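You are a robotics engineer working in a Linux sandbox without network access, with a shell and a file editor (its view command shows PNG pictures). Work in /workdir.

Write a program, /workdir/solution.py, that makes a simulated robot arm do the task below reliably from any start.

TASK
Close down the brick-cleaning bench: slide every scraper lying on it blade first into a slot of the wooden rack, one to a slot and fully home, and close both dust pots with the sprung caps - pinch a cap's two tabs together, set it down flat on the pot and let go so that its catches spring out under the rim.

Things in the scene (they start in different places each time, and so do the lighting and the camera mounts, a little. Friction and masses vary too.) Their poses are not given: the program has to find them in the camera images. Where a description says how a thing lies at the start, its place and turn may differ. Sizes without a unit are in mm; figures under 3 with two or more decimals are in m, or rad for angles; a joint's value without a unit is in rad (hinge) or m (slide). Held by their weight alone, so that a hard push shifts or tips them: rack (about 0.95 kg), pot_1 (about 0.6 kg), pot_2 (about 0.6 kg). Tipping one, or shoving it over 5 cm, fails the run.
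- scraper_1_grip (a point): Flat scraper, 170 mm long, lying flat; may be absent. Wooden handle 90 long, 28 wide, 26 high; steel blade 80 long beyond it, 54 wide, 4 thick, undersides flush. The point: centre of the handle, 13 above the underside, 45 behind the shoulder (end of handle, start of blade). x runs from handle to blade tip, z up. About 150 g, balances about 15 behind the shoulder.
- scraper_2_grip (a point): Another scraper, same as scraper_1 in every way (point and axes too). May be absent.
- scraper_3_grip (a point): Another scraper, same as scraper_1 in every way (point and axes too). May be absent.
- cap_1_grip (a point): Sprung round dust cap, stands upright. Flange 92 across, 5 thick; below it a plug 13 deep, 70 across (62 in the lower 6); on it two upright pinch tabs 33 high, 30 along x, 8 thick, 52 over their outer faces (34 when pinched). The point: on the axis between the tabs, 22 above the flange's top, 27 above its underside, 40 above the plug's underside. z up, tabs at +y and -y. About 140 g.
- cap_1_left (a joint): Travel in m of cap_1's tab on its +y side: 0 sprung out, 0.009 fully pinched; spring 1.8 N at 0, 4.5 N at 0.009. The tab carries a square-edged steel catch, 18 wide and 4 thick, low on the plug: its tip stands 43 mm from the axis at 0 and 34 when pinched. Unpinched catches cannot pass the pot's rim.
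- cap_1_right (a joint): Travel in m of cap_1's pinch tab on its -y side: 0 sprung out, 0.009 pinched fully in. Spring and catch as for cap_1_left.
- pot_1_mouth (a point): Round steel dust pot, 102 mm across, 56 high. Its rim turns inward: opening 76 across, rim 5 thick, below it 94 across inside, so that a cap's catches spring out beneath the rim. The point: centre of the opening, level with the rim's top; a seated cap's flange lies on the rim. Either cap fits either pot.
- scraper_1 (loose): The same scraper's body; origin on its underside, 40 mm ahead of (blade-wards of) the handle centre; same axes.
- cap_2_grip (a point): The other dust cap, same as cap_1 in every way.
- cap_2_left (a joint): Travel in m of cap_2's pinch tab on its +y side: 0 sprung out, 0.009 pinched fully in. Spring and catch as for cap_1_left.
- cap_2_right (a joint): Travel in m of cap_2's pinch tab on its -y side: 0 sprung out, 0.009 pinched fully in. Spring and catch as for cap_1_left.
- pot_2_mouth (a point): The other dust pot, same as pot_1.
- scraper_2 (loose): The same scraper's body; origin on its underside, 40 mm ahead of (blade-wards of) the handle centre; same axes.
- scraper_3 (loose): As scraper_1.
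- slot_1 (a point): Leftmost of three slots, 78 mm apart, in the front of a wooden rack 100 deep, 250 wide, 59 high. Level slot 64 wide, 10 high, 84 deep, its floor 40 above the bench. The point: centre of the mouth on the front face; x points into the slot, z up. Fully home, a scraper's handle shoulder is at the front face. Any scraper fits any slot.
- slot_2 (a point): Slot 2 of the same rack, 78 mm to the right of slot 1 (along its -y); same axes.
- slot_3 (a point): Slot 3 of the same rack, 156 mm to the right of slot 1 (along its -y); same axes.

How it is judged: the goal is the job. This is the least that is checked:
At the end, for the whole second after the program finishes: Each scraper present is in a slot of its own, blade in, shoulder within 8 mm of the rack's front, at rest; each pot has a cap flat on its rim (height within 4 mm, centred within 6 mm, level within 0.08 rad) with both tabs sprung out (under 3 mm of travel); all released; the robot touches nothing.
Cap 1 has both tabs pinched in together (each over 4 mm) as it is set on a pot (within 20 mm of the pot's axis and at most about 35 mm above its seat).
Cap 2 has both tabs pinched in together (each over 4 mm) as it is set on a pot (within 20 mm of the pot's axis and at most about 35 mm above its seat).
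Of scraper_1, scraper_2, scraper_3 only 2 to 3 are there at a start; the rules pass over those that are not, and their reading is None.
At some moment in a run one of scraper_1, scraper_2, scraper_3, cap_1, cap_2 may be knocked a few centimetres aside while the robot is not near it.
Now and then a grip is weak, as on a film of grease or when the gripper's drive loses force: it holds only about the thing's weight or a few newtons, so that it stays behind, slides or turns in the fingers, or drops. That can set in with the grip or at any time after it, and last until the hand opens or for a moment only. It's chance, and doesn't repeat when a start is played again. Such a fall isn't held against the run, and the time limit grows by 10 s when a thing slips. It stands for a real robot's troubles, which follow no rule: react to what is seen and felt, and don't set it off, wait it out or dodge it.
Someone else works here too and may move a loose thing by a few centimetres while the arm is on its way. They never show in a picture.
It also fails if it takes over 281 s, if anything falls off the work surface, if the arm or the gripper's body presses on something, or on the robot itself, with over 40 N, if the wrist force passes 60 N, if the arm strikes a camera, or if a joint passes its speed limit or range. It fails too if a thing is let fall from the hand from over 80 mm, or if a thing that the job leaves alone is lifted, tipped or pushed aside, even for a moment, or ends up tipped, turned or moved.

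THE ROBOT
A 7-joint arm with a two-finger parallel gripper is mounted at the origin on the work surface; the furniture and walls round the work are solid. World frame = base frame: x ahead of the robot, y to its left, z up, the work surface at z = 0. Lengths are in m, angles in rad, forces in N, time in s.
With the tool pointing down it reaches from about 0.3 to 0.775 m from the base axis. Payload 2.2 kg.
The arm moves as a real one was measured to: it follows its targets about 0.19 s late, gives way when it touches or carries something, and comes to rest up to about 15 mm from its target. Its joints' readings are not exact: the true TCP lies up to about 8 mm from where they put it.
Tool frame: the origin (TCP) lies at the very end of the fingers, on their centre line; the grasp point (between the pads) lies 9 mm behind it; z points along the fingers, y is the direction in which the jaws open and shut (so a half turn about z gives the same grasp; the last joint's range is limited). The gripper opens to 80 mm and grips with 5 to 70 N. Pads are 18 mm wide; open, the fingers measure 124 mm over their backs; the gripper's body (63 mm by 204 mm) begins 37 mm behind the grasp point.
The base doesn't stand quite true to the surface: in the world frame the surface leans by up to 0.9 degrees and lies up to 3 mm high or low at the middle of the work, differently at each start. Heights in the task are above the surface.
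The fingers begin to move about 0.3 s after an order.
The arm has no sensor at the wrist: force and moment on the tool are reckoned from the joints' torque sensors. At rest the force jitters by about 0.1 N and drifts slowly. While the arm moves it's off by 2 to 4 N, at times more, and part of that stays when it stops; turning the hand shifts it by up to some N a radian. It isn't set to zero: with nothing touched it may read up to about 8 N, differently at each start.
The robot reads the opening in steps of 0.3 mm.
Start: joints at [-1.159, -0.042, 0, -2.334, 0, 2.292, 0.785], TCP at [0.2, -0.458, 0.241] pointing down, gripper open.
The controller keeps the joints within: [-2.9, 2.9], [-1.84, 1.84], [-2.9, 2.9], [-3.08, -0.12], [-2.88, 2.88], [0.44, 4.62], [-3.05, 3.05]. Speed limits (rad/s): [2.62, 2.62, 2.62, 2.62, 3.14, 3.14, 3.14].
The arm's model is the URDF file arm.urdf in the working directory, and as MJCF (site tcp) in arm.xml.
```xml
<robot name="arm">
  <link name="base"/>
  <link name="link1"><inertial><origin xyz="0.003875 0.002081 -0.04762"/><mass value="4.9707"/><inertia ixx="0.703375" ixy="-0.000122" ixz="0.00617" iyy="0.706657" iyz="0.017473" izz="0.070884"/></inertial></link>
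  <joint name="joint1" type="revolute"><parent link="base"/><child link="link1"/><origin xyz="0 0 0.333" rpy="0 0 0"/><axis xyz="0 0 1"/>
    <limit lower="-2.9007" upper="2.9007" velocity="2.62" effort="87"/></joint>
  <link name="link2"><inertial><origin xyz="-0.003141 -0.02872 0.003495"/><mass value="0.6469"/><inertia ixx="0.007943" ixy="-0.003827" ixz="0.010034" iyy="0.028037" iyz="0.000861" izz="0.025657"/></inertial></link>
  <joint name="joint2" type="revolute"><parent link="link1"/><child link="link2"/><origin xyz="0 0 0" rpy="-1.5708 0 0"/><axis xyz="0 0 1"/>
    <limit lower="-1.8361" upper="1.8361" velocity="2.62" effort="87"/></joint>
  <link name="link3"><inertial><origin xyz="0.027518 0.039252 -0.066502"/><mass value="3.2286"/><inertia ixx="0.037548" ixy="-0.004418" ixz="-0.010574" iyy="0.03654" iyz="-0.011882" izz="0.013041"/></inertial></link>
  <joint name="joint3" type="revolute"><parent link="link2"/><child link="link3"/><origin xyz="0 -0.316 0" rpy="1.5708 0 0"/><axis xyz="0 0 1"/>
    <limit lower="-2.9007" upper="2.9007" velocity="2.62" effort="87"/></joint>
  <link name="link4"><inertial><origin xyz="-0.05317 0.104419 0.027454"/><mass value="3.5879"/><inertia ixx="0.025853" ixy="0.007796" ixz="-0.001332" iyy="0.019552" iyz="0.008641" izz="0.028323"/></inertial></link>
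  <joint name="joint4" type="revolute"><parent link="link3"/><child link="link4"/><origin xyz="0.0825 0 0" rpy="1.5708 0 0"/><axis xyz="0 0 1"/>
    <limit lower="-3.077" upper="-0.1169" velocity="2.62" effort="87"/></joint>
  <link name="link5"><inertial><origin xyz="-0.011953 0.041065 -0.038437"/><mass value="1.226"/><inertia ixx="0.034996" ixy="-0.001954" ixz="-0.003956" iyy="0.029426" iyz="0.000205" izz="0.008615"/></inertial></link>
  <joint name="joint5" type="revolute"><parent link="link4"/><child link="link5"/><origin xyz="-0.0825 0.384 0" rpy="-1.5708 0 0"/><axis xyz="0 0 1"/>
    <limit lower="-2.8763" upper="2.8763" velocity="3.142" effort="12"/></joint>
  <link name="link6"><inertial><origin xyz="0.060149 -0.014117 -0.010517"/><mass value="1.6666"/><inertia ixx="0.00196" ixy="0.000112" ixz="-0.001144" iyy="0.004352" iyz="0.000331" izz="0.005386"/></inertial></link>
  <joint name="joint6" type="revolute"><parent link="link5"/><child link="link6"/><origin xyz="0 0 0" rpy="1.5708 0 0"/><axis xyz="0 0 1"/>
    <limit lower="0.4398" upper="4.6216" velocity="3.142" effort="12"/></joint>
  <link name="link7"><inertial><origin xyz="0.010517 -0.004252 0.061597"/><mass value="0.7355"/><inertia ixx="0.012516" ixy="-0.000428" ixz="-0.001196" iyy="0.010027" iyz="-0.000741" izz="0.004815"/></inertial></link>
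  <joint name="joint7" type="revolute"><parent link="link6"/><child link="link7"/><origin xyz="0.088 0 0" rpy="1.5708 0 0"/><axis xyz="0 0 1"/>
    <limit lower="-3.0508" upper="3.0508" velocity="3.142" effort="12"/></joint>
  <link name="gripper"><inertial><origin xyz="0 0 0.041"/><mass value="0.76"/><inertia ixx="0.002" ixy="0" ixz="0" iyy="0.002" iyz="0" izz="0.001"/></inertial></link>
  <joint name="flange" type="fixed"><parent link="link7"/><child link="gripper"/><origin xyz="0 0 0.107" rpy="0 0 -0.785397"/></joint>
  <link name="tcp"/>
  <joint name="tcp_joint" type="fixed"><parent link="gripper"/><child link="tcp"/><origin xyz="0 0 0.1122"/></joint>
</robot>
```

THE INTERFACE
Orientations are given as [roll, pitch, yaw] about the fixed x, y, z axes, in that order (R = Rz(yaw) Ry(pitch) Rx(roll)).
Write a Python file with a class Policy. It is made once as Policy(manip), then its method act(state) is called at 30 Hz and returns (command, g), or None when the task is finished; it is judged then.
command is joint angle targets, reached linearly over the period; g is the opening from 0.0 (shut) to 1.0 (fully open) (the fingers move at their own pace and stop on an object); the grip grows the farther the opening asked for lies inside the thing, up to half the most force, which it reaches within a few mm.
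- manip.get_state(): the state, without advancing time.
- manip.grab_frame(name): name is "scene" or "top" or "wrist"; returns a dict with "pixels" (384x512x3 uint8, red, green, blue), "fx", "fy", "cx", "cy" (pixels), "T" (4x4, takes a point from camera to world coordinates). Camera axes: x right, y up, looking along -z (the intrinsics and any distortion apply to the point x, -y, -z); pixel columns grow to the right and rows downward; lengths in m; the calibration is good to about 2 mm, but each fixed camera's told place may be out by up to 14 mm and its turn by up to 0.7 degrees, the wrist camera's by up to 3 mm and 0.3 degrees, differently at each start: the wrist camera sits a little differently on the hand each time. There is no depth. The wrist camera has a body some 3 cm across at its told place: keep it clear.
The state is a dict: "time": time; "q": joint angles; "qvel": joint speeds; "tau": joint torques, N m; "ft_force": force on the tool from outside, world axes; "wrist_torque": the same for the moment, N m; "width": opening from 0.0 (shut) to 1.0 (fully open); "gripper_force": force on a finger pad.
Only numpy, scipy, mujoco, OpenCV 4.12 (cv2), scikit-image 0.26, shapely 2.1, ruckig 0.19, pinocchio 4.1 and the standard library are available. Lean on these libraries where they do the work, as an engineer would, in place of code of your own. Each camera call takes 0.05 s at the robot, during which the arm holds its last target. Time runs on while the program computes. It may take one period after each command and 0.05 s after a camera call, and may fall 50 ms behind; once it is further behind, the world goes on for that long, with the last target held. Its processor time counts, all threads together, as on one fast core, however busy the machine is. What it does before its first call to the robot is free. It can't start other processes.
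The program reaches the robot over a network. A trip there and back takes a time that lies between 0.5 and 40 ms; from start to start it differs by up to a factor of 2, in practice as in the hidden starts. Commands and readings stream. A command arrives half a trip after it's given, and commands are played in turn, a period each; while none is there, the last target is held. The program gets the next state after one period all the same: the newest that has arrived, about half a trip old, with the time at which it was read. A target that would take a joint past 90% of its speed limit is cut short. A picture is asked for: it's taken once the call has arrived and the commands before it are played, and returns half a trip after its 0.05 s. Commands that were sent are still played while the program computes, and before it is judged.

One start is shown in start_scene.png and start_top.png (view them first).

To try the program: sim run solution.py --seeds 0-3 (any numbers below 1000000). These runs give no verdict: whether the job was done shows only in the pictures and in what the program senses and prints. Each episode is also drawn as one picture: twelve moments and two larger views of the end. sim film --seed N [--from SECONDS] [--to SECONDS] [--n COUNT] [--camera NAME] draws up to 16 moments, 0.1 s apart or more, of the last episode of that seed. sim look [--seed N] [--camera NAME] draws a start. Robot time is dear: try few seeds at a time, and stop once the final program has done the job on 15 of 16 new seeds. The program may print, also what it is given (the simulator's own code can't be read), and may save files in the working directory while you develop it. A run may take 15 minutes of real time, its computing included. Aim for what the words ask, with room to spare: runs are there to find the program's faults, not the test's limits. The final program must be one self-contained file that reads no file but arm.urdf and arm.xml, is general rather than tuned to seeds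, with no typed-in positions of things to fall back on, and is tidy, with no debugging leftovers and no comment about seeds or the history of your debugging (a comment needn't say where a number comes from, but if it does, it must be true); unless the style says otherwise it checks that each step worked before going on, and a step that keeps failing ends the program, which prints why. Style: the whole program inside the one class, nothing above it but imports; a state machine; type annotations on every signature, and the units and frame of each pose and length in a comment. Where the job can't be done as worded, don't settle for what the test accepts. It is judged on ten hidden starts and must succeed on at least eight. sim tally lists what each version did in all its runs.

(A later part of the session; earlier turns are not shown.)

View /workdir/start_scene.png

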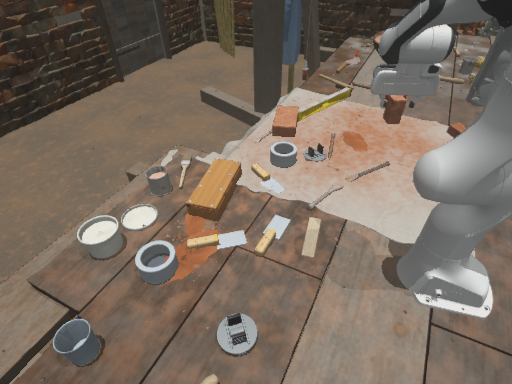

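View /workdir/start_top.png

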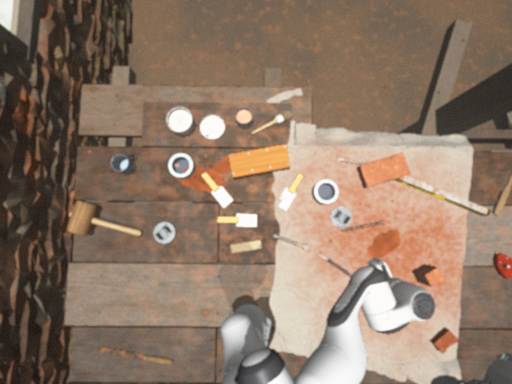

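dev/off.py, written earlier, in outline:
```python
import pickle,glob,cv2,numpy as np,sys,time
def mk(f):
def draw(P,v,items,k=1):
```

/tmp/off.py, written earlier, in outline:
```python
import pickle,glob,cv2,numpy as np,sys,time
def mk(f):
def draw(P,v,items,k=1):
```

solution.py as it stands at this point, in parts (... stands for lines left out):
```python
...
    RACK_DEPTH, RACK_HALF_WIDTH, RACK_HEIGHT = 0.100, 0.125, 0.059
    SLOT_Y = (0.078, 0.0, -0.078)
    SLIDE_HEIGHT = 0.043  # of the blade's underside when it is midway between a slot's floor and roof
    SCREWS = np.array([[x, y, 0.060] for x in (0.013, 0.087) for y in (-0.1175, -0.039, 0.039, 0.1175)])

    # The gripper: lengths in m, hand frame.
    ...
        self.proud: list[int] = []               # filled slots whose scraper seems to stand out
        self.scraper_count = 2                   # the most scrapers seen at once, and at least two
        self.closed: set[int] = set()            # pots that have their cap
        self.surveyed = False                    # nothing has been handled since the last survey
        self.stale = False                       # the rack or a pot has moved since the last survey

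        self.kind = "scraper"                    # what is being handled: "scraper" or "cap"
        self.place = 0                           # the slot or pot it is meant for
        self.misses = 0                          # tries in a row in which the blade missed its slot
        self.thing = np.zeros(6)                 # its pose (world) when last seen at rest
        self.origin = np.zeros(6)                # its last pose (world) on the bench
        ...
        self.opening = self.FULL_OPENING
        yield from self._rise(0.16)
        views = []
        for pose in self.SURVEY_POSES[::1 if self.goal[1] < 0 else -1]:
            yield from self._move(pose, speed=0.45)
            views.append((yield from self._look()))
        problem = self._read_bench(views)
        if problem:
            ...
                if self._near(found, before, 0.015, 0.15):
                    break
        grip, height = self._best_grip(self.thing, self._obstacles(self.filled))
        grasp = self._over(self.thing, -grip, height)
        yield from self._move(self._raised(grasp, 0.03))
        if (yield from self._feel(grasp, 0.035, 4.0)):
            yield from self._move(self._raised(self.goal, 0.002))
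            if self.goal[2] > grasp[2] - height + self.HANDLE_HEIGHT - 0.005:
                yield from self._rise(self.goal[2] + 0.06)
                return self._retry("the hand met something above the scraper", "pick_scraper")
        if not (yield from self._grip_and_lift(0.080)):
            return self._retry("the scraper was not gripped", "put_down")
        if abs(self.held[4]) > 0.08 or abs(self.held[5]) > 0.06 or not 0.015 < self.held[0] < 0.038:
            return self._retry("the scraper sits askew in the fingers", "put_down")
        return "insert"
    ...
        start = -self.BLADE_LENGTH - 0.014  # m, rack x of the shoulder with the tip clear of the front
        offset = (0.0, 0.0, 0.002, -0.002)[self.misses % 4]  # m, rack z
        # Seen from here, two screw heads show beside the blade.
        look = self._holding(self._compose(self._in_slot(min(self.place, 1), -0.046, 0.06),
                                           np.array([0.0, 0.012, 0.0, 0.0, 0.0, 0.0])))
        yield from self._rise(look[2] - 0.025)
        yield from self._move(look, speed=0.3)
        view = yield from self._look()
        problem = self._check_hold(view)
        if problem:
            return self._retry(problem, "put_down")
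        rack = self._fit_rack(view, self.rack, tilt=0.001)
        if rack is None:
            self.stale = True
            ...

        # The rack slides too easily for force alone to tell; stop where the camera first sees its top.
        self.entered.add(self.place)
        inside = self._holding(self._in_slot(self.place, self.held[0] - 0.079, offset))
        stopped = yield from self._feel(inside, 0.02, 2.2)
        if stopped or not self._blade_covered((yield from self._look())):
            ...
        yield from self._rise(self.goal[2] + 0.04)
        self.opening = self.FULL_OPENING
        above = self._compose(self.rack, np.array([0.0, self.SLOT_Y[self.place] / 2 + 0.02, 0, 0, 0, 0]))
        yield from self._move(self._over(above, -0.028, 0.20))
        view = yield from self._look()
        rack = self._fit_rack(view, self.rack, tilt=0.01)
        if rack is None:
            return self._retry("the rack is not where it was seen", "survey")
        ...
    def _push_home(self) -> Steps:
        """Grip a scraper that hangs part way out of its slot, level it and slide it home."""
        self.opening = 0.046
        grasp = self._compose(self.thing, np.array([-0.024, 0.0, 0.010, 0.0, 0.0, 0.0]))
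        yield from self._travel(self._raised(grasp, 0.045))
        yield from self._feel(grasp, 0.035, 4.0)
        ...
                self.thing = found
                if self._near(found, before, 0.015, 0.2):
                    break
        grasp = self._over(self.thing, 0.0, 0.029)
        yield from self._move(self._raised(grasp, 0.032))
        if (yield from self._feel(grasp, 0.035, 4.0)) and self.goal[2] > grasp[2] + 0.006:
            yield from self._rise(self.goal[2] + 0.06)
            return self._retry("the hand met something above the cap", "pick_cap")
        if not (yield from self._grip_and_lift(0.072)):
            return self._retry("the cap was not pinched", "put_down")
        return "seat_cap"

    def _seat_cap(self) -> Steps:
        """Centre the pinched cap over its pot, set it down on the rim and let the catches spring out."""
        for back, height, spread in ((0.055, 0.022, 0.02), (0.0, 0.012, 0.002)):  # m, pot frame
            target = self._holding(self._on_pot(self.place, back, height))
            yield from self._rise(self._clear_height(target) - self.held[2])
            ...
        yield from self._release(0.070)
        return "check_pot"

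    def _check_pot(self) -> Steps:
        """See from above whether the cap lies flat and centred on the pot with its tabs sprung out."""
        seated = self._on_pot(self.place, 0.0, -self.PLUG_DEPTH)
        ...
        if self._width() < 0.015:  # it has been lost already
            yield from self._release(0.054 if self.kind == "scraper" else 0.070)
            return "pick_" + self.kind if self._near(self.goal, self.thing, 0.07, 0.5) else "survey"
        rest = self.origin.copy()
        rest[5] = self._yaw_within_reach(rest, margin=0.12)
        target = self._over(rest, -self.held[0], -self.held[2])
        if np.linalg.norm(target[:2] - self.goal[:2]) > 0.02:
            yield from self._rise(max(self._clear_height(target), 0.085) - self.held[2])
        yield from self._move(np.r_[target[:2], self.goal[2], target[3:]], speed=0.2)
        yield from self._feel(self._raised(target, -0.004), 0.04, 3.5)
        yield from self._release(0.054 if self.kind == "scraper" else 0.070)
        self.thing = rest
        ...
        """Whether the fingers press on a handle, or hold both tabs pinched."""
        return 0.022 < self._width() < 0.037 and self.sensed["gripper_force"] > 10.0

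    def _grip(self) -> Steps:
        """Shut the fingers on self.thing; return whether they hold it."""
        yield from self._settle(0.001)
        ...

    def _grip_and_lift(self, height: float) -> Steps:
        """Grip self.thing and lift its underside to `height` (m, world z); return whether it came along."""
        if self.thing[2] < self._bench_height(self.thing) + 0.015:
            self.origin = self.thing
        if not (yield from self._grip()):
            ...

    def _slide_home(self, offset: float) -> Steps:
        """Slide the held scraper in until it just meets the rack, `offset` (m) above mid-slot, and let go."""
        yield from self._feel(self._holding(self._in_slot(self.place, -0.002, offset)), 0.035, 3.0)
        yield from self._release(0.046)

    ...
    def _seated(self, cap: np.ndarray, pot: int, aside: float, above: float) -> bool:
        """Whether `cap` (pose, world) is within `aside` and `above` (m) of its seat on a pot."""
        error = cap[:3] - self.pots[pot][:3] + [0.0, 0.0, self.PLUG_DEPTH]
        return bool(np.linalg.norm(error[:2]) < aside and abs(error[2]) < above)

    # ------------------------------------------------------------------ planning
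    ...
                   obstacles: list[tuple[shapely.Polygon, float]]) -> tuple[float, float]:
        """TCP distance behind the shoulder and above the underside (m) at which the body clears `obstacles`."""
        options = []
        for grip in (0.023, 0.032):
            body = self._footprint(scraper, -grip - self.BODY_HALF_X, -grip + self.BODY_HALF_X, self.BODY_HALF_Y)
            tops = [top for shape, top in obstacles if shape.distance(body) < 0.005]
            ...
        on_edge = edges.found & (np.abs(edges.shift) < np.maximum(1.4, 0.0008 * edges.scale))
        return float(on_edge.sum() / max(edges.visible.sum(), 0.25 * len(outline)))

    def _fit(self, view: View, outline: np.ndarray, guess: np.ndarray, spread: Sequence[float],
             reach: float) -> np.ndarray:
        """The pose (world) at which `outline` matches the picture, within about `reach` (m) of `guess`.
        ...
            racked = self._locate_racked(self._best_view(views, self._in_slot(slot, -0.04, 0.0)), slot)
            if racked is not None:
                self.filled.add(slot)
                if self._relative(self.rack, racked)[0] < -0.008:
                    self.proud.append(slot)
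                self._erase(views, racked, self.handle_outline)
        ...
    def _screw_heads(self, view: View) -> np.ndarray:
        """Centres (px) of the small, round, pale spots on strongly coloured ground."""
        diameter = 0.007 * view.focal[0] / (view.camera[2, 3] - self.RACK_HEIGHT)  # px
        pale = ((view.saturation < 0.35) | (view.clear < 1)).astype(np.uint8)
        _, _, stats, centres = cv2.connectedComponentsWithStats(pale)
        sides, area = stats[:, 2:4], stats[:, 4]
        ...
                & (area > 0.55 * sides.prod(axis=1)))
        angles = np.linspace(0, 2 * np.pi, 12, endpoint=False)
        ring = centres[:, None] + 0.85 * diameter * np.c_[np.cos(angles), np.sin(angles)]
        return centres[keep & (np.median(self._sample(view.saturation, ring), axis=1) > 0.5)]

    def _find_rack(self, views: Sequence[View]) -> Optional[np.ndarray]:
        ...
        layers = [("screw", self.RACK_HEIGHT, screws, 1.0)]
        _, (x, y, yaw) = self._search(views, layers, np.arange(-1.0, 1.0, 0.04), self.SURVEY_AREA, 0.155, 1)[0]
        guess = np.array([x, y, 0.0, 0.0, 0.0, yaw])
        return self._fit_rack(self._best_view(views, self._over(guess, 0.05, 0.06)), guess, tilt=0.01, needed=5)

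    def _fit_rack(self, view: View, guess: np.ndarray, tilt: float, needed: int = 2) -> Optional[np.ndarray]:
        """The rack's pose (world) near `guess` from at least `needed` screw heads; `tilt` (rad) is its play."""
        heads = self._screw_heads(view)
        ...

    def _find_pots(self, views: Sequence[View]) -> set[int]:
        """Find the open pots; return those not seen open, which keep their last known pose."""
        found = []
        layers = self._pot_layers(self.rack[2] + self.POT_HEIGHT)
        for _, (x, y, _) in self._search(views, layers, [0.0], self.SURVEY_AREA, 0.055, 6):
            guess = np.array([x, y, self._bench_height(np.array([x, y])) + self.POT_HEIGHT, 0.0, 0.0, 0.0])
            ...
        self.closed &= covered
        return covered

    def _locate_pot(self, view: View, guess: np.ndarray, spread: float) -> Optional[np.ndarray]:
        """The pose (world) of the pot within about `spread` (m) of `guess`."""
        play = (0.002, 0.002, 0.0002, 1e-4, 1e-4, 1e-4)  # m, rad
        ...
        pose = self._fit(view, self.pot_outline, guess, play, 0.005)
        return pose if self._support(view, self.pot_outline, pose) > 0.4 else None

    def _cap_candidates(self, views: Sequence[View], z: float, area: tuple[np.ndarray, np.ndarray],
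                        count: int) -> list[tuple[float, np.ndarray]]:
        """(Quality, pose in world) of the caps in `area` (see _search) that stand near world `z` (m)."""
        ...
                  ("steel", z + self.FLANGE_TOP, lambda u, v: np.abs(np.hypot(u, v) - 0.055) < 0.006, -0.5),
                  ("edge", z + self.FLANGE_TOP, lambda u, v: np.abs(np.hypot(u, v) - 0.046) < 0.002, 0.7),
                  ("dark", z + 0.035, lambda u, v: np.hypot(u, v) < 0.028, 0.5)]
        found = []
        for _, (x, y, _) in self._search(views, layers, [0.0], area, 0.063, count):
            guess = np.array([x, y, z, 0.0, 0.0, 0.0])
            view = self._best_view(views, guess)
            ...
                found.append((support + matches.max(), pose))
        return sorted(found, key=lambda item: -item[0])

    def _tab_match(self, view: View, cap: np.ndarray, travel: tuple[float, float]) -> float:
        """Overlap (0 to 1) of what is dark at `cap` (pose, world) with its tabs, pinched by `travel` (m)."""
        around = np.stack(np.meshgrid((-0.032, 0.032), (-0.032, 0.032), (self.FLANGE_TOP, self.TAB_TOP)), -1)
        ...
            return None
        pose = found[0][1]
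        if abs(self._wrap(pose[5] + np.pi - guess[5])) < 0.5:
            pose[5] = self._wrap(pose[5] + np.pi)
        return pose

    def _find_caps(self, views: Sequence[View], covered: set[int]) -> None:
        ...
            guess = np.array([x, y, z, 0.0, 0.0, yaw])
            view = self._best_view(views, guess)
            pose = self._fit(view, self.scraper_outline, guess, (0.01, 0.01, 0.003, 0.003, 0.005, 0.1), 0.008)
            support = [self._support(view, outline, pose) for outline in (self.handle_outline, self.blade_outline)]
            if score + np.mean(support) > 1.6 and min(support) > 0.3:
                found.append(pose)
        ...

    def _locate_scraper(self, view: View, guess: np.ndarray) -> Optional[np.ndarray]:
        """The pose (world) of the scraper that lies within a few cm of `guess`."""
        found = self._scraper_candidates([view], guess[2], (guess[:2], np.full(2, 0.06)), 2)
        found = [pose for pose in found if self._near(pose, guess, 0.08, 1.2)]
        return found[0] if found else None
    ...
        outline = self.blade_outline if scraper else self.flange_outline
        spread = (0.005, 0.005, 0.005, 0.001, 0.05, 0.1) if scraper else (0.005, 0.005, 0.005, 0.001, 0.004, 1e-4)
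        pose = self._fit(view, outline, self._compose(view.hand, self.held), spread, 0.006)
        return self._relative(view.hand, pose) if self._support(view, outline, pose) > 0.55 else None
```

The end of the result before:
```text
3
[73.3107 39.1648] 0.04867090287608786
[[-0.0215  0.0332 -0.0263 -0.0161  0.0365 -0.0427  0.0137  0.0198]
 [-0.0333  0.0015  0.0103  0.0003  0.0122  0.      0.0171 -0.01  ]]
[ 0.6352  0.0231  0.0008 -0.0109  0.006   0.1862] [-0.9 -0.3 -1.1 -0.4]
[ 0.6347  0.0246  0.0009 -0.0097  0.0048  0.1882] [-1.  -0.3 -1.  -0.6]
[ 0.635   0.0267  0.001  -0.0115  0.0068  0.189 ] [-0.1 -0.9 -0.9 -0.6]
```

```bash
cd /workdir; cat > dev/off5.py <<'EOF'
from off import *
for fn in sorted(glob.glob('data/survey_*')):
    fr=pickle.load(open(fn,'rb'))[1]; P=mk(fr[2]); vs=[P._prepare(f,.08) for f in fr[3:6]]; r=P._find_rack(vs); v=vs[1]
    uv=P._project(v,P._transform(r,P.SCREWS)); a=np.linspace(0,6.28,12)
    print(len(P._screw_heads(v)),np.round([v.saturation[max(int(y)-2,0):max(int(y)+4,1),int(x)-2:int(x)+4].min() for x,y in uv],2),np.round(np.median(P._sample(v.saturation,uv[:,None]+4.3*np.c_[np.cos(a),np.sin(a)]),1),2))
EOF
python dev/off5.py
```

```text
8 [0.01 0.02 0.01 0.01 0.02 0.01 0.01 0.02] [0.59 0.6  0.61 0.58 0.62 0.63 0.62 0.62]
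8 [0.   0.   0.01 0.01 0.01 0.01 0.01 0.01] [0.65 0.67 0.66 0.57 0.64 0.63 0.65 0.49]
8 [0.01 0.01 0.02 0.03 0.02 0.02 0.02 0.03] [0.58 0.59 0.6  0.61 0.6  0.6  0.6  0.6 ]
8 [0.02 0.01 0.02 0.02 0.03 0.03 0.02 0.02] [0.55 0.56 0.56 0.58 0.54 0.52 0.57 0.57]
6 [0.01 0.   0.01 0.01 0.01 0.01 0.01 0.02] [0.53 0.55 0.56 0.56 0.57 0.58 0.52 0.36]
7 [0.   0.   0.   0.01 0.01 0.01 0.   0.  ] [0.59 0.6  0.6  0.59 0.59 0.59 0.6  0.61]
7 [0. 0. 0. 0. 0. 0. 0. 0.] [0.54 0.54 0.57 0.55 0.57 0.57 0.57 0.57]
8 [0.   0.   0.   0.01 0.01 0.   0.01 0.01] [0.57 0.6  0.63 0.58 0.61 0.6  0.58 0.56]
8 [0.01 0.02 0.03 0.03 0.02 0.02 0.02 0.02] [0.57 0.58 0.61 0.62 0.6  0.6  0.62 0.61]
7 [0.01 0.01 0.02 0.01 0.02 0.02 0.02 0.01] [0.6  0.63 0.63 0.63 0.62 0.63 0.63 0.59]
```

```bash
cd /workdir; python - <<'EOF'
exec(open('dev/ed.py').read())
def between(a,b,new):
    i=s.index(a); j=s.index(b,i); rep(s[i:j],new)
rep("for x in (0.013, 0.087) for y in (-0.1175, -0.039, 0.039, 0.1175)])","for x in (0.0147, 0.088) for y in np.linspace(-0.1175, 0.1175, 4)])")
rep("view.saturation < 0.35","view.saturation < 0.25"); rep("axis=1) > 0.5)]","axis=1) > 0.33)]")
rep("-0.046, 0.06),","-0.046, 0.068),"); rep("np.array([0.0, 0.012, 0.0, 0.0, 0.0, 0.0])","np.array([0.0, 0.01, 0.0, 0.0, 0.0, 0.0])")
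rep("look[2] - 0.025","look[2] - 0.03")
rep("self._fit_rack(view, self.rack, tilt=0.001)","self._fit_rack(view, self.rack, tilt=0.001, needed=1)")
rep("self._fit_rack(view, self.rack, tilt=0.01)","self._fit_rack(view, self.rack, tilt=0.01, needed=3)")
rep("needed: int = 2","needed: int")
rep("self.held[0] - 0.079","self.held[0] - 0.082")
rep("self._in_slot(self.place, -0.002, offset)","self._in_slot(self.place, -0.001, offset)")
rep("self._over(above, -0.028, 0.20)","self._over(above, -0.018, 0.21)")
rep("< -0.005:","< -0.004:"); rep("racked)[0] < -0.008","racked)[0] < -0.006")
rep("(0.023, 0.032)","(0.021, 0.031)"); rep("0.015 < self.held[0] < 0.038","0.014 < self.held[0] < 0.037")
rep('''        return self._fit_rack(self._best_view(views, self._over(guess, 0.05, 0.06)), guess, tilt=0.01, needed=5)
''','''        nearest_first = sorted(views, key=lambda view: np.linalg.norm(view.camera[:2, 3] - guess[:2]))
        fits = (self._fit_rack(view, guess, tilt=0.01, needed=5) for view in nearest_first)
        return next((pose for pose in fits if pose is not None), None)
''')
rep('''        for pose in self.SURVEY_POSES[::1 if self.goal[1] < 0 else -1]:
            yield from self._move(pose, speed=0.45)
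''','''        shift = (0.0, -0.06, 0.05)[self.surveys % 3]  # m, world x: another survey sees other shadows
        self.surveys += 1
        for pose in self.SURVEY_POSES[::1 if self.goal[1] < 0 else -1]:
            yield from self._move(self._compose(np.array([shift, 0, 0, 0, 0, 0]), pose), speed=0.45)
''')
rep("(0.0, -0.06, 0.05)","(0.0, 0.02, -0.05)")
rep("        self.surveyed = False                    #","        self.surveys = 0                         # how many have been made\n        self.surveyed = False                    #")
between("        for back, height, spread in","    def _check_pot",'''        look = self._holding(self._on_pot(self.place, 0.048, 0.018))  # the mouth shows ahead of the cap
        yield from self._rise(self._clear_height(look) - self.held[2])
        yield from self._move(np.r_[look[:2], max(look[2], self.goal[2]), look[3:]], speed=0.3)
        yield from self._move(look)
        view = yield from self._look()
        problem = self._check_hold(view)
        if problem:
            return self._retry(problem, "put_down")
        pot = self._locate_pot(view, self.pots[self.place])
        if pot is None:
            self.stale = True
            return self._retry("the pot is not where it was seen", "put_down")
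        self.pots[self.place] = pot

        aside = ((0, 0), (0, 0), (0.002, 0), (-0.002, 0), (0, 0.002), (0, -0.002))[self.misses % 6]  # m, cap frame
        seat = self._holding(self._compose(self._on_pot(self.place, 0.0, -self.PLUG_DEPTH), np.r_[aside, 0, 0, 0, 0]))
        yield from self._move(self._raised(seat, self.PLUG_DEPTH + 0.008), speed=0.1)
        yield from self._settle()
        stopped = yield from self._feel(self._raised(seat, -0.005), 0.018, 4.0)
        if stopped and self.goal[2] > seat[2] + 0.0035 and self._gripping():
            self.misses += 1
            return self._retry("the cap does not sink onto the rim", "seat_cap")
        self.misses = 0
        yield from self._release(0.070)
        return "check_pot"

''')
rep("in which the blade missed its slot","in which it missed that slot or pot")
between("    def _locate_pot(","    def _cap_candidates",'''    def _locate_pot(self, view: View, guess: np.ndarray) -> Optional[np.ndarray]:
        """The pose (world) of the open pot within about 2 cm of `guess`."""
        _, (x, y, _) = self._search([view], self._pot_layers(guess[2]), [0.0], (guess[:2], np.full(2, 0.02)), 0.055, 1)[0]
        fits = [self._fit(view, self.pot_outline, start, (0.005, 0.005, 0.005, 1e-4, 1e-4, 1e-4), 0.006)
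                for start in (guess, np.r_[x, y, guess[2:]])]
        support, pose = self._best_supported(view, self.pot_outline, fits)
        return pose if support > 0.5 else None

''')
rep('''    def _fit(self, view''','''    def _best_supported(self, view: View, outline: np.ndarray,
                        poses: Sequence[np.ndarray]) -> tuple[float, np.ndarray]:
        """(Support, pose) of whichever of `poses` (world) puts `outline` best on the picture's edges."""
        return max(((self._support(view, outline, pose), pose) for pose in poses), key=lambda item: item[0])

    def _fit_resting(self, view: View, outline: np.ndarray, guess: np.ndarray,
                     perches: Sequence[tuple[float, float, float]]) -> tuple[float, np.ndarray]:
        """(Support, pose in world) of a thing that lies flat near `guess` or, if that fits badly, on something.

        `perches` are the other ways to try: (height above the guess in m, roll, pitch in rad).
        """
        flat = self._fit(view, outline, guess, (0.01, 0.01, 0.004, 0.003, 0.005, 0.1), 0.008)
        support = self._support(view, outline, flat)
        if support > 0.8 or not perches:
            return support, flat
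        sight = (view.camera[:3, 3] - guess[:3]) / (view.camera[2, 3] - guess[2])
        fits = [self._fit(view, outline, np.r_[guess[:3] + height * sight, roll, pitch, guess[5]],
                          (0.01, 0.01, 0.015, 0.1, 0.15, 0.1), 0.012) for height, roll, pitch in perches]
        perched = self._best_supported(view, outline, fits)
        return perched if perched[0] > support + 0.15 else (support, flat)

    def _fit(self, view''')
between("        for _, (x, y, _) in self._search(views, layers, [0.0], area, 0.063","    def _tab_match",'''        perches = [(0.01, roll, pitch) for roll, pitch in ((0.25, 0), (-0.25, 0), (0, 0.25), (0, -0.25))]
        for rank, (_, (x, y, _)) in enumerate(self._search(views, layers, [0.0], area, 0.063, count)):
            guess = np.array([x, y, z, 0.0, 0.0, 0.0])
            view = self._best_view(views, guess)
            support, pose = self._fit_resting(view, self.flange_outline, guess, perches if rank < count / 2 else [])
            if support < 0.6:
                continue
            yaws = np.arctan2(y, x) - pose[5] + np.arange(-1.3, -1.3 + np.pi, 0.035)
            turned = [self._compose(pose, np.array([0, 0, 0, 0, 0, yaw])) for yaw in yaws]
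            matches = [self._tab_match(view, cap, (0.0, 0.0)) for cap in turned]
            if max(matches) > 0.3:
                pose = self._fit(view, self.cap_outline, turned[int(np.argmax(matches))],
                                 (0.003, 0.003, 0.003, 0.003, 0.003, 0.15), 0.004)
                found.append((support + max(matches), pose))
        return sorted(found, key=lambda item: -item[0])

''')
rep("            pose[5] = self._wrap(pose[5] + np.pi)\n","            return self._compose(pose, np.array([0, 0, 0, 0, 0, np.pi]))\n")
between("        found = []\n        for score, (x, y, yaw) in","            support = [self._support",'''        perches = [(0.018, 0, -0.2), (0.038, 0, -0.42), (0.02, 0, 0.25), (0.04, 0, 0.0), (self.RACK_HEIGHT, 0, 0.0)]
        found = []
        for score, (x, y, yaw) in self._search(views, layers, np.linspace(-np.pi, np.pi, 73)[1:], area, 0.102, count):
            guess = np.array([x, y, z, 0.0, 0.0, yaw])
            view = self._best_view(views, guess)
            _, pose = self._fit_resting(view, self.scraper_outline, guess, [] if found or score < 0.7 else perches)
''')
rep("self._scraper_candidates([view], guess[2], (guess","self._scraper_candidates([view], guess[2], (guess")
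rep('''        grasp = self._over(self.thing, -grip, height)
''','''        grasp = self._grasp_pose(-grip, height)
''')
rep("grasp = self._over(self.thing, 0.0, 0.029)","grasp = self._grasp_pose(0.0, 0.029)")
rep('''    def _grip(self)''','''    def _grasp_pose(self, x: float, z: float) -> np.ndarray:
        """The hand pose (world) with the TCP at `x`, `z` (m) in the frame of self.thing; level unless that leans."""
        pose = self._compose(self.thing, np.array([x, 0.0, z, 0.0, 0.0, 0.0]))
        pose[3:5] = np.where(np.abs(pose[3:5]) > 0.06, np.clip(pose[3:5], -0.45, 0.45), 0.0)
        return pose

    def _grip(self)''')
rep("grasp = self._compose(self.thing, np.array([-0.024, 0.0, 0.010, 0.0, 0.0, 0.0]))","grasp = self._grasp_pose(-0.024, 0.010)")
rep("grasp[2] - height + self.HANDLE_HEIGHT - 0.005","grasp[2] - height + self.HANDLE_HEIGHT - 0.006")
rep('''        if self.thing[2] < self._bench_height(self.thing) + 0.015:''','''        if self.thing[2] < self._bench_height(self.thing) + 0.015 and np.abs(self.thing[3:5]).max() < 0.06:''')
rep('''        if not (yield from self._grip_and_lift(0.072)):
            return self._retry("the cap was not pinched", "put_down")
''','''        if not (yield from self._grip_and_lift(0.045)):
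            return self._retry("the cap was not pinched", "put_down")
        if np.abs(self.thing[3:5]).max() > 0.06:
            return self._retry("the cap was lying askew", "put_down")
''')
rep("abs(error[2]) < above)","abs(error[2]) < above and np.abs(cap[3:5]).max() < 0.06)")
rep("if self._support(view, outline, pose) > 0.55 else None","if self._support(view, outline, pose) > 0.5 else None")
rep('''        rest = self.origin.copy()
        rest[5] = self._yaw_within_reach(rest, margin=0.12)
''','''        rest = np.r_[self.origin[:2], self._bench_height(self.origin), 0.0, 0.0,
                     self._yaw_within_reach(self.origin, margin=0.12)]
''')
rep("self._feel(self._raised(target, -0.004), 0.04, 3.5)","self._feel(self._raised(target, -0.006), 0.045, 3.5)")
EOF
sed -i 's/def _locate_pot(s,v,g,sp): r=super()._locate_pot(v,g,sp)/def _locate_pot(s,v,g): r=super()._locate_pot(v,g)/' dev/wrap.txt
python dev/off.py; mv data/run_* data/old; cat solution.py dev/wrap.txt > dev/dbg.py; time sim run dev/dbg.py --seeds 4-5; tail -n 200 data/run_*.txt
```

```text
data/close_20898271.pkl  6.39 [ 0.6366  0.0253  0.0007 -0.0057  0.0036  0.1867] 2 2 3 set() [58.2, 51.5, -2.5, -2.4, -4.8, 3.2, -1.4]
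data/survey_20956723.pkl  6.55 [ 0.626  -0.0025  0.0026 -0.001  -0.0061 -0.1625] 2 2 3 set() [50.5, 57.7, -6.3, -0.7, 3.2, 1.6, -2.4]
data/survey_20957344.pkl  4.71 [ 0.617   0.12    0.0044  0.0051 -0.0066 -0.1056] 2 2 2 set() [57.7, 52.8, -2.5, -2.0, -1.0, 0.7]
data/survey_20958561.pkl  5.78 [ 0.6173  0.0685  0.0034 -0.0022 -0.0105  0.0382] 2 2 3 set() [53.2, 58.1, -3.1, -6.2, -4.4, 1.6, -1.6]
data/survey_20958608.pkl  4.13 [ 0.6261  0.0368  0.0017 -0.0073 -0.0011  0.1617] 2 2 3 set() [57.6, 53.0, -3.1, -7.3, 4.4, 0.4, 1.3]
data/survey_20982177.pkl  4.45 [ 0.6657 -0.0241  0.006  -0.0029 -0.0009 -0.0448] 2 2 3 set() [57.9, 53.8, -3.3, -6.9, 3.4, 3.0, 2.0]
data/survey_20988569.pkl  4.85 [ 0.6194 -0.0119  0.006  -0.0005 -0.0069 -0.1043] 2 2 2 set() [57.9, 52.1, -4.1, -0.7, 5.3, 1.9]
data/survey_21001278.pkl  4.74 [ 0.6509 -0.0476  0.0032 -0.0079 -0.0022  0.1183] 2 2 2 set() [55.2, 57.7, -5.5, -0.5, -0.1, 0.5]
data/survey_21001420.pkl  5.41 [ 0.65    0.0428  0.0007 -0.0071 -0.0028  0.1186] 2 2 2 set() [55.8, 57.7, -1.6, -7.7, 2.6, 3.1]
data/survey_21005034.pkl  6.92 [ 0.5676  0.0243  0.001  -0.0004 -0.0018 -0.1335] 2 2 3 set() [52.0, 58.5, -3.4, -0.7, 2.3, 1.5, -4.4]
data/survey_21015642.pkl  3.71 [ 0.6509 -0.0697  0.0014 -0.0113 -0.0082 -0.184 ] 2 2 2 set() [53.7, 57.9, -5.2, 0.4, 2.4, 1.7]
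seed 4: ran (247.06 s, 7.17 s of it while the program computed)
  peaks (forces smoothed over 0.04 s; joint_speed as a share of its limit): {'wrist_N': 9.31, 'joint_speed': 0.45}
  printed:
    data/run_23524_217.pkl
    Recovering at 100 s: the cap is not seated.
    Recovering at 108 s: the thing has slipped in the fingers.
    Recovering at 129 s: the cap is not seated.
    Recovering at 136 s: the cap was not pinched.
    Recovering at 158 s: the cap is not seated.
    Recovering at 165 s: the cap was not pinched.
    Recovering at 187 s: the cap is not seated.
    Recovering at 194 s: the cap was not pinched.
    Recovering at 216 s: the cap is not seated.
    Recovering at 224 s: the thing has slipped in the fingers.
    Giving up at 245 s: the cap is not seated (6 times).
seed 5: ran (223.25 s, 5.18 s of it while the program computed)
  peaks (forces smoothed over 0.04 s; joint_speed as a share of its limit): {'wrist_N': 12.14, 'joint_speed': 0.43}; upsets: ['cap_2 knocked at 57.9 s']
  printed:
    data/run_23524_843.pkl
    Recovering at 76 s: the cap is not seated.
    Recovering at 82 s: the cap was not pinched.
    Recovering at 105 s: the cap is not seated.
    Recovering at 111 s: the cap was not pinched.
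    Recovering at 134 s: the cap is not seated.
    Recovering at 141 s: the cap was not pinched.
    Recovering at 163 s: the cap is not seated.
    Recovering at 170 s: the cap was not pinched.
    Recovering at 192 s: the cap is not seated.
    Recovering at 200 s: the cap was not pinched.
    Giving up at 222 s: the cap is not seated (6 times).
seed 4 drawn, picture: /workdir/pics/film_18_4.png
seed 5 drawn, picture: /workdir/pics/film_18_5.png
2 run
==> data/run_23524_217.txt <==
0.0 f-1 == start 0
0.2 f0 == survey 0
7.8 f4   rack [627.9  37.3   3.   -7.1  -0.9 161.8] 9
7.8 f4   bench 3 2 set() set()
7.8 f4 == choose 0
11.5 f4 == pick_scraper 0
13.9 f5   scr [  424.2   190.8     2.5     0.6    -1.3 -1568.7]
15.5 f6   scr [  423.6   192.9     1.      0.6    -3.4 -1568.4]
18.3 f6   feel False [ 0.1 -0.  -0. ] [-0.3, -0.2, 0.0]
20.4 f7   held [20.4  0.3 -7.3 -0.  -1.1  2.9] 27.6
21.3 f7 == insert 0
24.1 f8   held [20.3  0.4 -7.3 -0.  -0.7  2.7] 27.6
24.1 f8   rack [625.7  39.5   2.7  -7.1  -0.8 165.7] 2
26.2 f9   held [20.3  0.4 -7.2 -0.   0.9  3. ] 27.6
29.0 f9   feel False [ 0.1 -0.  -0. ] [-0.6, -0.4, 0.1]
29.2 f10   covered True [6.4 6.4 6.5 6.7 6.7 0.9]
31.8 f10   feel False [-1.4 -0.2 -0.4] [-0.7, -0.5, 0.0]
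32.7 f10 == check_slot 0
34.9 f11   rack [626.3  36.9   1.9 -11.8  -2.4 157.7] 9
34.9 f11   racked 0 [ -0.8  77.9  39.9  -0.5 -83.3   5.9]
34.9 f11 == choose 0
34.9 f11 == pick_scraper 1
37.1 f12   scr [ 443.2   18.3    2.1    0.3   -0.1 1571.9]
38.8 f13   scr [ 442.7   17.2    0.8    0.5   -2.3 1571.1]
41.6 f13   feel False [ 0.1  0.2 -0. ] [-0.1, 0.0, 0.3]
43.6 f14   held [21.8  0.5 -7.3  0.   5.6  0.5] 27.6
44.6 f14 == insert 1
47.0 f15   held [21.8  0.3 -7.2  0.   9.9  2.9] 27.6
47.0 f15   rack [625.   39.    1.6 -11.8  -2.3 159.5] 2
49.2 f16   held [21.7  0.4 -7.2  0.   8.9  2. ] 27.6
51.9 f16   feel False [ 0.1 -0.2 -0. ] [0.0, -0.1, -0.0]
52.1 f17   covered True [6.5 6.6 6.7 6.8 6.7 0.9]
54.7 f17   feel False [-1.7 -0.4 -0.6] [-0.7, -0.2, 0.8]
55.6 f17 == check_slot 1
57.8 f18   rack [626.4  36.8   1.7 -11.3  -1.5 157.2] 10
57.8 f18   racked 1 [ -0.8  -0.4  39.7  -0.  -83.8   0. ]
57.8 f18 == choose 1
57.8 f18 == pick_scraper 2
60.5 f19   scr [  545.   -105.2     1.9     0.6    -1.7 -1799.7]
62.2 f20   scr [  544.9  -103.4     0.9     0.5    -2.7 -1796.7]
65.0 f20   feel False [-0.  -0.1 -0. ] [-0.1, 0.3, 0.1]
67.1 f21   held [ 19.4   0.3 -14.9   0.   -2.    1.2] 27.6
68.0 f21 == insert 2
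70.9 f22   held [ 19.4   0.4 -14.7   0.  -11.7  -0.6] 27.6
70.9 f22   rack [625.9  38.9   1.7 -11.3  -1.5 159.3] 2
73.2 f23   held [ 19.3   0.5 -14.8   0.   -9.9  -1.2] 27.6
76.9 f23   feel False [ 0.1 -0.1 -0. ] [0.1, 0.3, 0.2]
77.1 f24   covered True [6.6 6.6 6.6 6.6 6.6 6.8]
79.8 f24   feel False [-1.8 -0.4 -0.6] [-0.2, -1.0, -0.4]
80.7 f24 == check_slot 2
82.9 f25   rack [627.3  36.2   1.2 -12.   -0.7 170.1] 10
82.9 f25   racked 2 [ -0.5 -77.   39.9   1.1 -83.4 -13. ]
82.9 f25 == choose 2
82.9 f25 == pick_cap 0
85.1 f26   cap [455.2 377.1   0.2  -0.1  -1.5 570.8] 0.0
86.3 f27   cap [454.6 377.4   0.9  -0.2  -2.2 573.9] 0.0
88.9 f27   feel False [-0.1  0.1 -0. ] [-0.4, 0.8, 0.2]
90.9 f28   held [ -0.7   0.5 -29.   -0.1  -1.7   0.1] 31.7
91.6 f28 == seat_cap 0
93.9 f29   held [ -0.9   0.4 -29.   -0.1  -2.3   0.1] 31.7
93.9 f29   pot [640.7 315.4  57.6   0.   -0.   -0. ]
96.9 f29   feel True [0.5 0.2 4.2] [-0.7, -0.5, 3.6]
97.8 f29 == check_pot 0
99.6 f30   cap [648.  315.3  57.4  -0.8  -0.1 470.8] 0.002
99.6 f30 RETRY the cap is not seated
99.6 f30 == pick_cap 0
100.7 f31   cap [648.9 314.6  61.7  -0.7  -0.8 448.9] 0.003
101.8 f32   cap [648.5 315.1  57.   -1.6  -1.  467.4] 0.002
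104.4 f32   feel False [0.2 0.2 0.4] [0.1, 0.7, -0.2]
106.5 f33   held [ -4.2   0.2 -33.2   0.    1.    0.4] 30.3
106.5 f33 == seat_cap 0
107.7 f34   held [ -6.3   0.1 -43.    0.    0.3   0.4] 30.3
107.7 f34 RETRY the thing has slipped in the fingers
107.7 f34 == put_down 0
112.0 f34   feel True [ 1.2  0.7 11.2] [-0.6, 2.4, 1.4]
112.9 f34 == pick_cap 0
114.7 f35   cap [457.6 378.6   0.4   0.2  -1.  553.4] 0.0
116.0 f36   cap [456.9 378.8   0.9   0.   -2.1 552.5] 0.0
118.6 f36   feel False [ 0. -0. -0.] [-0.3, -0.1, 0.1]
120.6 f37   held [ -0.7   0.5 -29.   -0.1  -1.6  -0.1] 31.7
121.3 f37 == seat_cap 0
123.7 f38   held [ -0.9   0.5 -29.   -0.1  -2.1  -0.1] 31.7
123.7 f38   pot [642.  314.9  57.6   0.   -0.    0. ]
126.4 f38   feel True [ 0.  -0.1  4.4] [0.4, -0.4, 2.3]
127.3 f38 == check_pot 0
129.1 f39   cap [649.4 314.6  57.6  -0.8   0.  471.7] 0.002
129.1 f39 RETRY the cap is not seated
129.1 f39 == pick_cap 0
130.2 f40   cap [650.2 313.9  61.7  -0.5  -0.6 498.9] 0.002
131.4 f41   cap [649.8 314.6  57.   -1.1  -0.8 519.7] 0.002
134.0 f41   feel False [0.2 0.2 0.4] [-0.2, -0.1, -0.3]
136.0 f42   held [ -5.1   0.9 -37.1   0.    1.3   0. ] 30.7
136.0 f42 RETRY the cap was not pinched
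136.0 f42 == put_down 0
140.3 f42   feel True [ 0.9  0.8 17. ] [1.5, -0.5, 0.6]
141.2 f42 == pick_cap 0
143.0 f43   cap [458.5 379.5   0.4  -0.5  -1.2 494.6] 0.0
144.1 f44   cap [457.7 379.8   1.    0.2  -1.8 496.1] 0.0
146.7 f44   feel False [-0.   0.1  0. ] [0.3, -0.4, -0.5]
148.7 f45   held [ -0.9   0.5 -29.1  -0.1  -1.2   0.3] 31.7
149.4 f45 == seat_cap 0
151.7 f46   held [ -1.    0.4 -29.2  -0.1  -1.8   0.3] 31.7
151.7 f46   pot [643.2 314.3  57.7   0.   -0.    0. ]
155.3 f46   feel True [0.5 0.2 4. ] [-1.5, -0.1, 3.9]
156.2 f46 == check_pot 0
158.0 f47   cap [650.5 314.1  57.5  -0.5  -0.1 479.9] 0.002
158.0 f47 RETRY the cap is not seated
158.0 f47 == pick_cap 0
159.2 f48   cap [651.4 313.4  61.6  -0.8  -0.6 449.8] 0.003
160.4 f49   cap [651.  313.8  57.1  -1.4  -1.2 461.4] 0.002
163.0 f49   feel False [0.1 0.2 0.3] [0.0, 0.1, -0.4]
165.1 f50   held [ -4.7   0.1 -35.4   0.    0.7   0.4] 30.3
165.1 f50 RETRY the cap was not pinched
165.1 f50 == put_down 0
169.4 f50   feel True [ 1.2  0.7 18.7] [1.1, 1.0, 1.0]
170.3 f50 == pick_cap 0
172.0 f51   cap [459.5 380.1   0.4   0.2  -1.2 475. ] 0.0
173.2 f52   cap [458.8 380.4   1.    0.   -2.2 478.7] 0.0
175.7 f52   feel False [0. 0. 0.] [-0.0, 0.3, 0.7]
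177.8 f53   held [ -0.9   0.5 -29.1  -0.1  -1.7   0.2] 31.7
178.5 f53 == seat_cap 0
180.8 f54   held [ -1.    0.5 -29.1  -0.1  -2.3   0.2] 31.7
180.8 f54   pot [644.6 313.7  57.6   0.   -0.    0. ]
184.2 f54   feel False [0.6 0.3 4. ] [-0.8, -0.5, 4.1]
185.1 f54 == check_pot 0
186.9 f55   cap [652.1 313.3  57.6  -0.5   0.2 566.1] 0.003
186.9 f55 RETRY the cap is not seated
186.9 f55 == pick_cap 0
188.1 f56   cap [652.7 313.2  61.7  -0.7  -0.8 519.8] 0.003
189.2 f57   cap [652.5 313.6  57.1  -1.3  -0.9 520.2] 0.002
191.9 f57   feel False [ 0.2 -0.   0.3] [0.3, -0.5, 0.6]
194.0 f58   held [ -5.9   0.7 -37.9   0.    1.    0. ] 30.7
194.0 f58 RETRY the cap was not pinched
194.0 f58 == put_down 0
198.3 f58   feel True [ 0.7  0.4 16. ] [0.9, -1.6, 3.6]
199.2 f58 == pick_cap 0
201.0 f59   cap [460.4 381.2   0.4   0.1  -1.3 434.7] 0.0
202.2 f60   cap [459.7 381.4   1.    0.2  -2.  435.9] 0.0
204.8 f60   feel False [-0.   0.1  0. ] [0.0, 0.9, -0.2]
206.9 f61   held [ -0.9   0.5 -29.2  -0.1  -1.5  -0.2] 31.7
207.6 f61 == seat_cap 0
209.9 f62   held [ -1.1   0.5 -29.2  -0.1  -2.1  -0.2] 31.7
209.9 f62   pot [645.4 313.3  57.6   0.   -0.    0. ]
213.0 f62   feel True [0.5 0.2 4.1] [-1.1, -0.6, 4.7]
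213.9 f62 == check_pot 0
215.7 f63   cap [652.6 313.1  57.3  -0.9   0.  451.5] 0.003
215.7 f63 RETRY the cap is not seated
215.7 f63 == pick_cap 0
216.9 f64   cap [653.6 312.2  61.6  -0.8  -0.7 449.3] 0.002
218.0 f65   cap [653.2 312.7  57.   -1.5  -1.3 480.3] 0.002
220.6 f65   feel False [0.2 0.2 0.5] [-0.5, 0.3, -0.4]
222.7 f66   held [ -3.8   0.2 -32.    0.    1.   -0.4] 30.7
222.7 f66 == seat_cap 0
223.9 f67   held [ -6.1   0.1 -43.8   0.   -0.5  -0.4] 30.7
223.9 f67 RETRY the thing has slipped in the fingers
223.9 f67 == put_down 0
228.2 f67   feel True [ 0.8  0.3 10.2] [0.9, 0.5, 2.4]
229.1 f67 == pick_cap 0
230.9 f68   cap [462.2 382.4   0.5   0.2  -1.3 400.6] 0.0
232.1 f69   cap [461.4 382.6   1.1   0.2  -1.9 402.3] 0.0
234.7 f69   feel False [ 0. -0.  0.] [0.4, -0.0, 0.2]
236.8 f70   held [ -0.9   0.5 -29.2  -0.1  -1.4   0.2] 31.7
237.5 f70 == seat_cap 0
239.8 f71   held [ -1.1   0.5 -29.4  -0.1  -2.    0.2] 31.7
239.8 f71   pot [646.6 312.6  57.6   0.   -0.    0. ]
242.7 f71   feel True [0.4 0.2 4.1] [-1.0, 0.5, 3.0]
243.6 f71 == check_pot 0
245.4 f72   cap [653.9 312.2  57.5  -0.7  -0.1 473.4] 0.002
245.4 f72 RETRY the cap is not seated

==> data/run_23524_843.txt <==
0.0 f-1 == start 0
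0.2 f0 == survey 0
7.8 f4   rack [ 614.9  117.5    3.6    2.4   -5.6 -105.1] 8
7.8 f4   bench 2 2 set() set()
7.8 f4 == choose 0
10.2 f4 == pick_scraper 1
12.7 f5   scr [ 442.7 -191.2   -3.2    0.4   -1.2 -777. ]
14.4 f6   scr [ 441.5 -188.7   -4.6    0.5   -3.4 -775.9]
17.4 f6   feel False [ 0.1  0.1 -0. ] [-0.1, 0.0, -0.0]
19.5 f7   held [20.1 -0.3 -7.   0.   4.3  0.2] 27.6
20.4 f7 == insert 1
22.9 f8   held [20.3 -0.3 -6.7  0.  -4.6 -1.2] 27.6
22.9 f8   rack [ 612.8  119.7    1.5    2.4   -5.6 -100.6] 2
25.0 f9   held [20.3 -0.3 -6.7  0.  -4.5 -2.2] 27.6
27.7 f9   feel False [ 0.1  0.1 -0. ] [-0.6, -0.3, -0.0]
27.9 f10   covered True [7.2 7.2 7.2 7.3 7.3 1.3]
30.5 f10   feel False [-2.   0.2 -0.5] [-0.6, 0.5, 0.2]
31.4 f10 == check_slot 1
33.6 f11   rack [ 614.7  117.5    1.9    5.1  -11.  -101.5] 7
33.6 f11   racked 1 [ -0.9  -0.2  39.7   0.4 -83.7  -4.8]
33.6 f11 == choose 1
33.7 f11 == pick_scraper 2
37.0 f12   scr [ 445.6  -13.2   -0.8    0.6   -1.1 2707. ]
38.7 f13   scr [ 447.1  -13.2   -2.7    0.5   -2.2 2706.1]
41.4 f13   feel False [ 0.1 -0.1 -0. ] [0.6, -0.4, 0.2]
43.5 f14   held [21.8 -0.4 -7.1 -0.   5.1  1.3] 27.6
44.4 f14 == insert 2
48.0 f15   held [21.7 -0.4 -7.3 -0.   1.6 -0. ] 27.6
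48.0 f15   rack [614.1 119.8   1.9   5.  -11.  -99. ] 2
50.4 f16   held [21.7 -0.4 -7.2 -0.   3.4  0.1] 27.6
53.2 f16   feel False [ 0.  0. -0.] [-0.3, -0.2, 0.3]
53.5 f17   covered True [7.2 7.2 7.2 7.2 7.3 7.3]
56.0 f17   feel False [-1.9  0.1 -0.7] [0.1, -0.4, -0.7]
56.9 f17 == check_slot 2
59.2 f18   rack [615.6 116.8   1.5   4.9 -11.8 -90.2] 8
59.2 f18   racked 2 [ -1.1 -76.8  39.9   0.4 -83.3  -4.2]
59.2 f18 == choose 2
59.2 f18 == pick_cap 0
61.3 f19   cap [349.1 289.3   1.6  -1.2  -1.8 893.2] 0.0
62.5 f20   cap [348.2 289.5   2.3  -0.   -2.2 889.2] 0.0
65.0 f20   feel False [ 0.1  0.  -0. ] [0.1, 0.6, 0.6]
67.1 f21   held [ -0.8  -0.  -29.1  -0.1  -1.4  -0.2] 31.7
67.8 f21 == seat_cap 0
70.1 f22   held [ -0.6  -0.2 -29.3  -0.1  -2.1  -0.2] 31.7
70.1 f22   pot [589.4 332.   61.2   0.   -0.   -0. ]
72.8 f22   feel True [ 0.2 -0.1  4.5] [-0.4, 0.4, 0.3]
73.7 f22 == check_pot 0
75.6 f23   cap [596.6 332.3  60.6  -1.   -1.6 430.1] 0.002
75.6 f23 RETRY the cap is not seated
75.6 f23 == pick_cap 0
76.7 f24   cap [598.  330.8  65.8  -1.2  -1.8 522.2] 0.003
77.8 f25   cap [596.9 332.3  59.7  -1.8  -2.2 596.7] 0.002
80.3 f25   feel False [0.1 0.3 0.5] [-0.1, -0.2, 0.4]
82.4 f26   held [ -5.6   0.3 -42.5  -0.   -0.9   0. ] 31.0
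82.4 f26 RETRY the cap was not pinched
82.4 f26 == put_down 0
87.1 f26   feel True [1.2 1.  9.2] [0.3, -0.2, 1.0]
88.0 f26 == pick_cap 0
89.9 f27   cap [350.8 290.5   1.8  -0.7  -1.9 803.7] 0.0
91.2 f28   cap [350.1 290.6   2.4   0.3  -2.3 808.8] 0.0
93.9 f28   feel False [ 0.1 -0.  -0. ] [0.2, -0.2, 0.5]
96.0 f29   held [ -0.8   0.  -29.2  -0.   -1.6   0.2] 31.7
96.7 f29 == seat_cap 0
99.1 f30   held [ -0.6  -0.2 -29.2  -0.1  -2.3   0.2] 31.7
99.1 f30   pot [590.8 331.5  61.3   0.   -0.   -0. ]
101.8 f30   feel True [ 0.2 -0.1  4.7] [-0.4, -0.4, 1.5]
102.7 f30 == check_pot 0
104.5 f31   cap [597.9 331.6  60.6  -1.7  -1.5 552.1] 0.002
104.5 f31 RETRY the cap is not seated
104.5 f31 == pick_cap 0
105.7 f32   cap [599.2 331.   65.8  -0.7  -1.9 488.8] 0.002
106.8 f33   cap [598.3 331.5  59.8  -2.1  -2.3 583.8] 0.002
109.4 f33   feel False [0.2 0.1 0.3] [0.1, -0.5, 0.5]
111.5 f34   held [ -5.6   0.3 -42.9  -0.   -1.4  -0.6] 31.0
111.5 f34 RETRY the cap was not pinched
111.5 f34 == put_down 0
116.7 f34   feel True [1.2 0.9 8.9] [1.0, -0.4, 0.5]
117.6 f34 == pick_cap 0
119.5 f35   cap [352.4 291.3   1.8  -0.6  -1.9 735.4] 0.0
120.6 f36   cap [351.7 291.4   2.4   0.5  -2.2 738.2] 0.0
123.4 f36   feel False [ 0.1 -0.  -0. ] [-0.1, -0.6, 0.1]
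125.5 f37   held [ -0.8   0.  -29.2  -0.   -1.5   0.3] 31.7
126.1 f37 == seat_cap 0
128.5 f38   held [ -0.7  -0.1 -29.2  -0.1  -2.3   0.3] 31.7
128.5 f38   pot [591.8 330.7  61.3   0.   -0.   -0. ]
131.2 f38   feel True [ 0.2 -0.1  4.6] [-0.9, 0.1, 2.2]
132.1 f38 == check_pot 0
133.9 f39   cap [598.8 330.9  60.6  -1.8  -1.6 572.5] 0.002
133.9 f39 RETRY the cap is not seated
133.9 f39 == pick_cap 0
135.1 f40   cap [600.2 330.5  66.   -0.5  -1.3 464.8] 0.003
136.2 f41   cap [599.4 330.5  59.9  -1.8  -2.4 581.6] 0.002
138.8 f41   feel False [ 0.1 -0.1  0.1] [-0.1, -0.2, -0.0]
140.9 f42   held [ -5.2   0.2 -42.8  -0.   -1.4  -0.8] 31.0
140.9 f42 RETRY the cap was not pinched
140.9 f42 == put_down 0
145.6 f42   feel True [1.2 1.  9.1] [-1.7, -0.6, 0.7]
146.5 f42 == pick_cap 0
148.4 f43   cap [354.2 292.1   1.8  -0.3  -1.9 663.8] 0.0
149.6 f44   cap [353.4 292.2   2.3   0.5  -2.5 668. ] 0.0
152.2 f44   feel False [ 0.1 -0.1 -0. ] [-0.0, 0.1, 0.5]
154.3 f45   held [ -0.8   0.1 -29.3  -0.   -1.8   0.3] 31.7
155.0 f45 == seat_cap 0
157.4 f46   held [ -0.7   0.  -29.2  -0.1  -2.5   0.3] 31.7
157.4 f46   pot [592.9 329.9  61.3   0.   -0.    0. ]
160.3 f46   feel True [0.5 0.3 4.4] [-0.7, -0.2, 4.0]
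161.2 f46 == check_pot 0
163.0 f47   cap [600.  330.   60.6  -1.3  -1.8 540.4] 0.002
163.0 f47 RETRY the cap is not seated
163.0 f47 == pick_cap 0
164.1 f48   cap [601.4 329.4  65.9  -0.5  -1.3 502.3] 0.002
165.2 f49   cap [600.6 329.8  60.1  -1.6  -2.5 536.4] 0.002
167.7 f49   feel False [0.2 0.1 0.3] [-1.0, 0.1, -0.8]
169.8 f50   held [ -5.6   0.1 -43.1  -0.   -1.7  -0.3] 30.3
169.8 f50 RETRY the cap was not pinched
169.8 f50 == put_down 0
174.5 f50   feel True [1.3 1.  9.1] [1.1, 0.1, 0.4]
175.4 f50 == pick_cap 0
177.3 f51   cap [356.  292.9   1.8  -0.3  -2.  621.2] 0.0
178.5 f52   cap [355.2 293.    2.4   0.5  -2.5 623.7] 0.0
181.2 f52   feel False [ 0. -0. -0.] [0.5, -0.7, 0.1]
183.3 f53   held [ -0.8   0.2 -29.3  -0.   -1.9   0. ] 31.7
184.0 f53 == seat_cap 0
186.4 f54   held [ -0.7  -0.1 -29.3  -0.1  -2.6   0. ] 31.7
186.4 f54   pot [594.1 329.2  61.3   0.   -0.   -0. ]
189.1 f54   feel True [0.  0.1 4.5] [-0.4, -0.7, 2.6]
190.0 f54 == check_pot 0
191.8 f55   cap [601.2 329.4  60.7  -1.1  -1.3 650.7] 0.002
191.8 f55 RETRY the cap is not seated
191.8 f55 == pick_cap 0
192.9 f56   cap [602.8 329.6  66.2  -0.1  -1.7 366.1] 0.003
194.2 f57   cap [602.8 327.4  66.1  -1.3  -1.7 533.9] 0.002
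195.3 f58   cap [602.9 329.3  62.2 -16.6 -63.2 512.9] 0.002
197.9 f58   feel False [-0.   0.3  0.3] [-0.8, 0.2, 0.4]
200.0 f59   held None 30.3
200.0 f59 RETRY the cap was not pinched
200.0 f59 == put_down 0
204.4 f59   feel True [ 1.   0.8 25. ] [-1.9, -1.6, 7.5]
205.3 f59 == pick_cap 0
207.2 f60   cap [352.5 289.5   1.6   0.2  -2.2 617.5] 0.0
208.3 f61   cap [351.7 289.8   2.3   0.6  -2.3 621.7] 0.0
211.0 f61   feel False [ 0.1  0.  -0. ] [-0.0, -0.1, 0.4]
213.1 f62   held [ -0.8   0.1 -29.2  -0.   -1.7   0.3] 31.7
213.8 f62 == seat_cap 0
216.2 f63   held [ -0.7  -0.1 -29.   -0.1  -2.3   0.3] 31.7
216.2 f63   pot [595.6 328.3  61.3   0.   -0.   -0. ]
218.9 f63   feel True [0.2 0.  4.8] [-1.1, 0.2, 1.9]
219.8 f63 == check_pot 0
221.6 f64   cap [602.8 328.4  60.8  -1.4  -1.4 635.3] 0.002
221.6 f64 RETRY the cap is not seated

real	8m12.080s
user	0m0.064s
sys	0m0.016s
```

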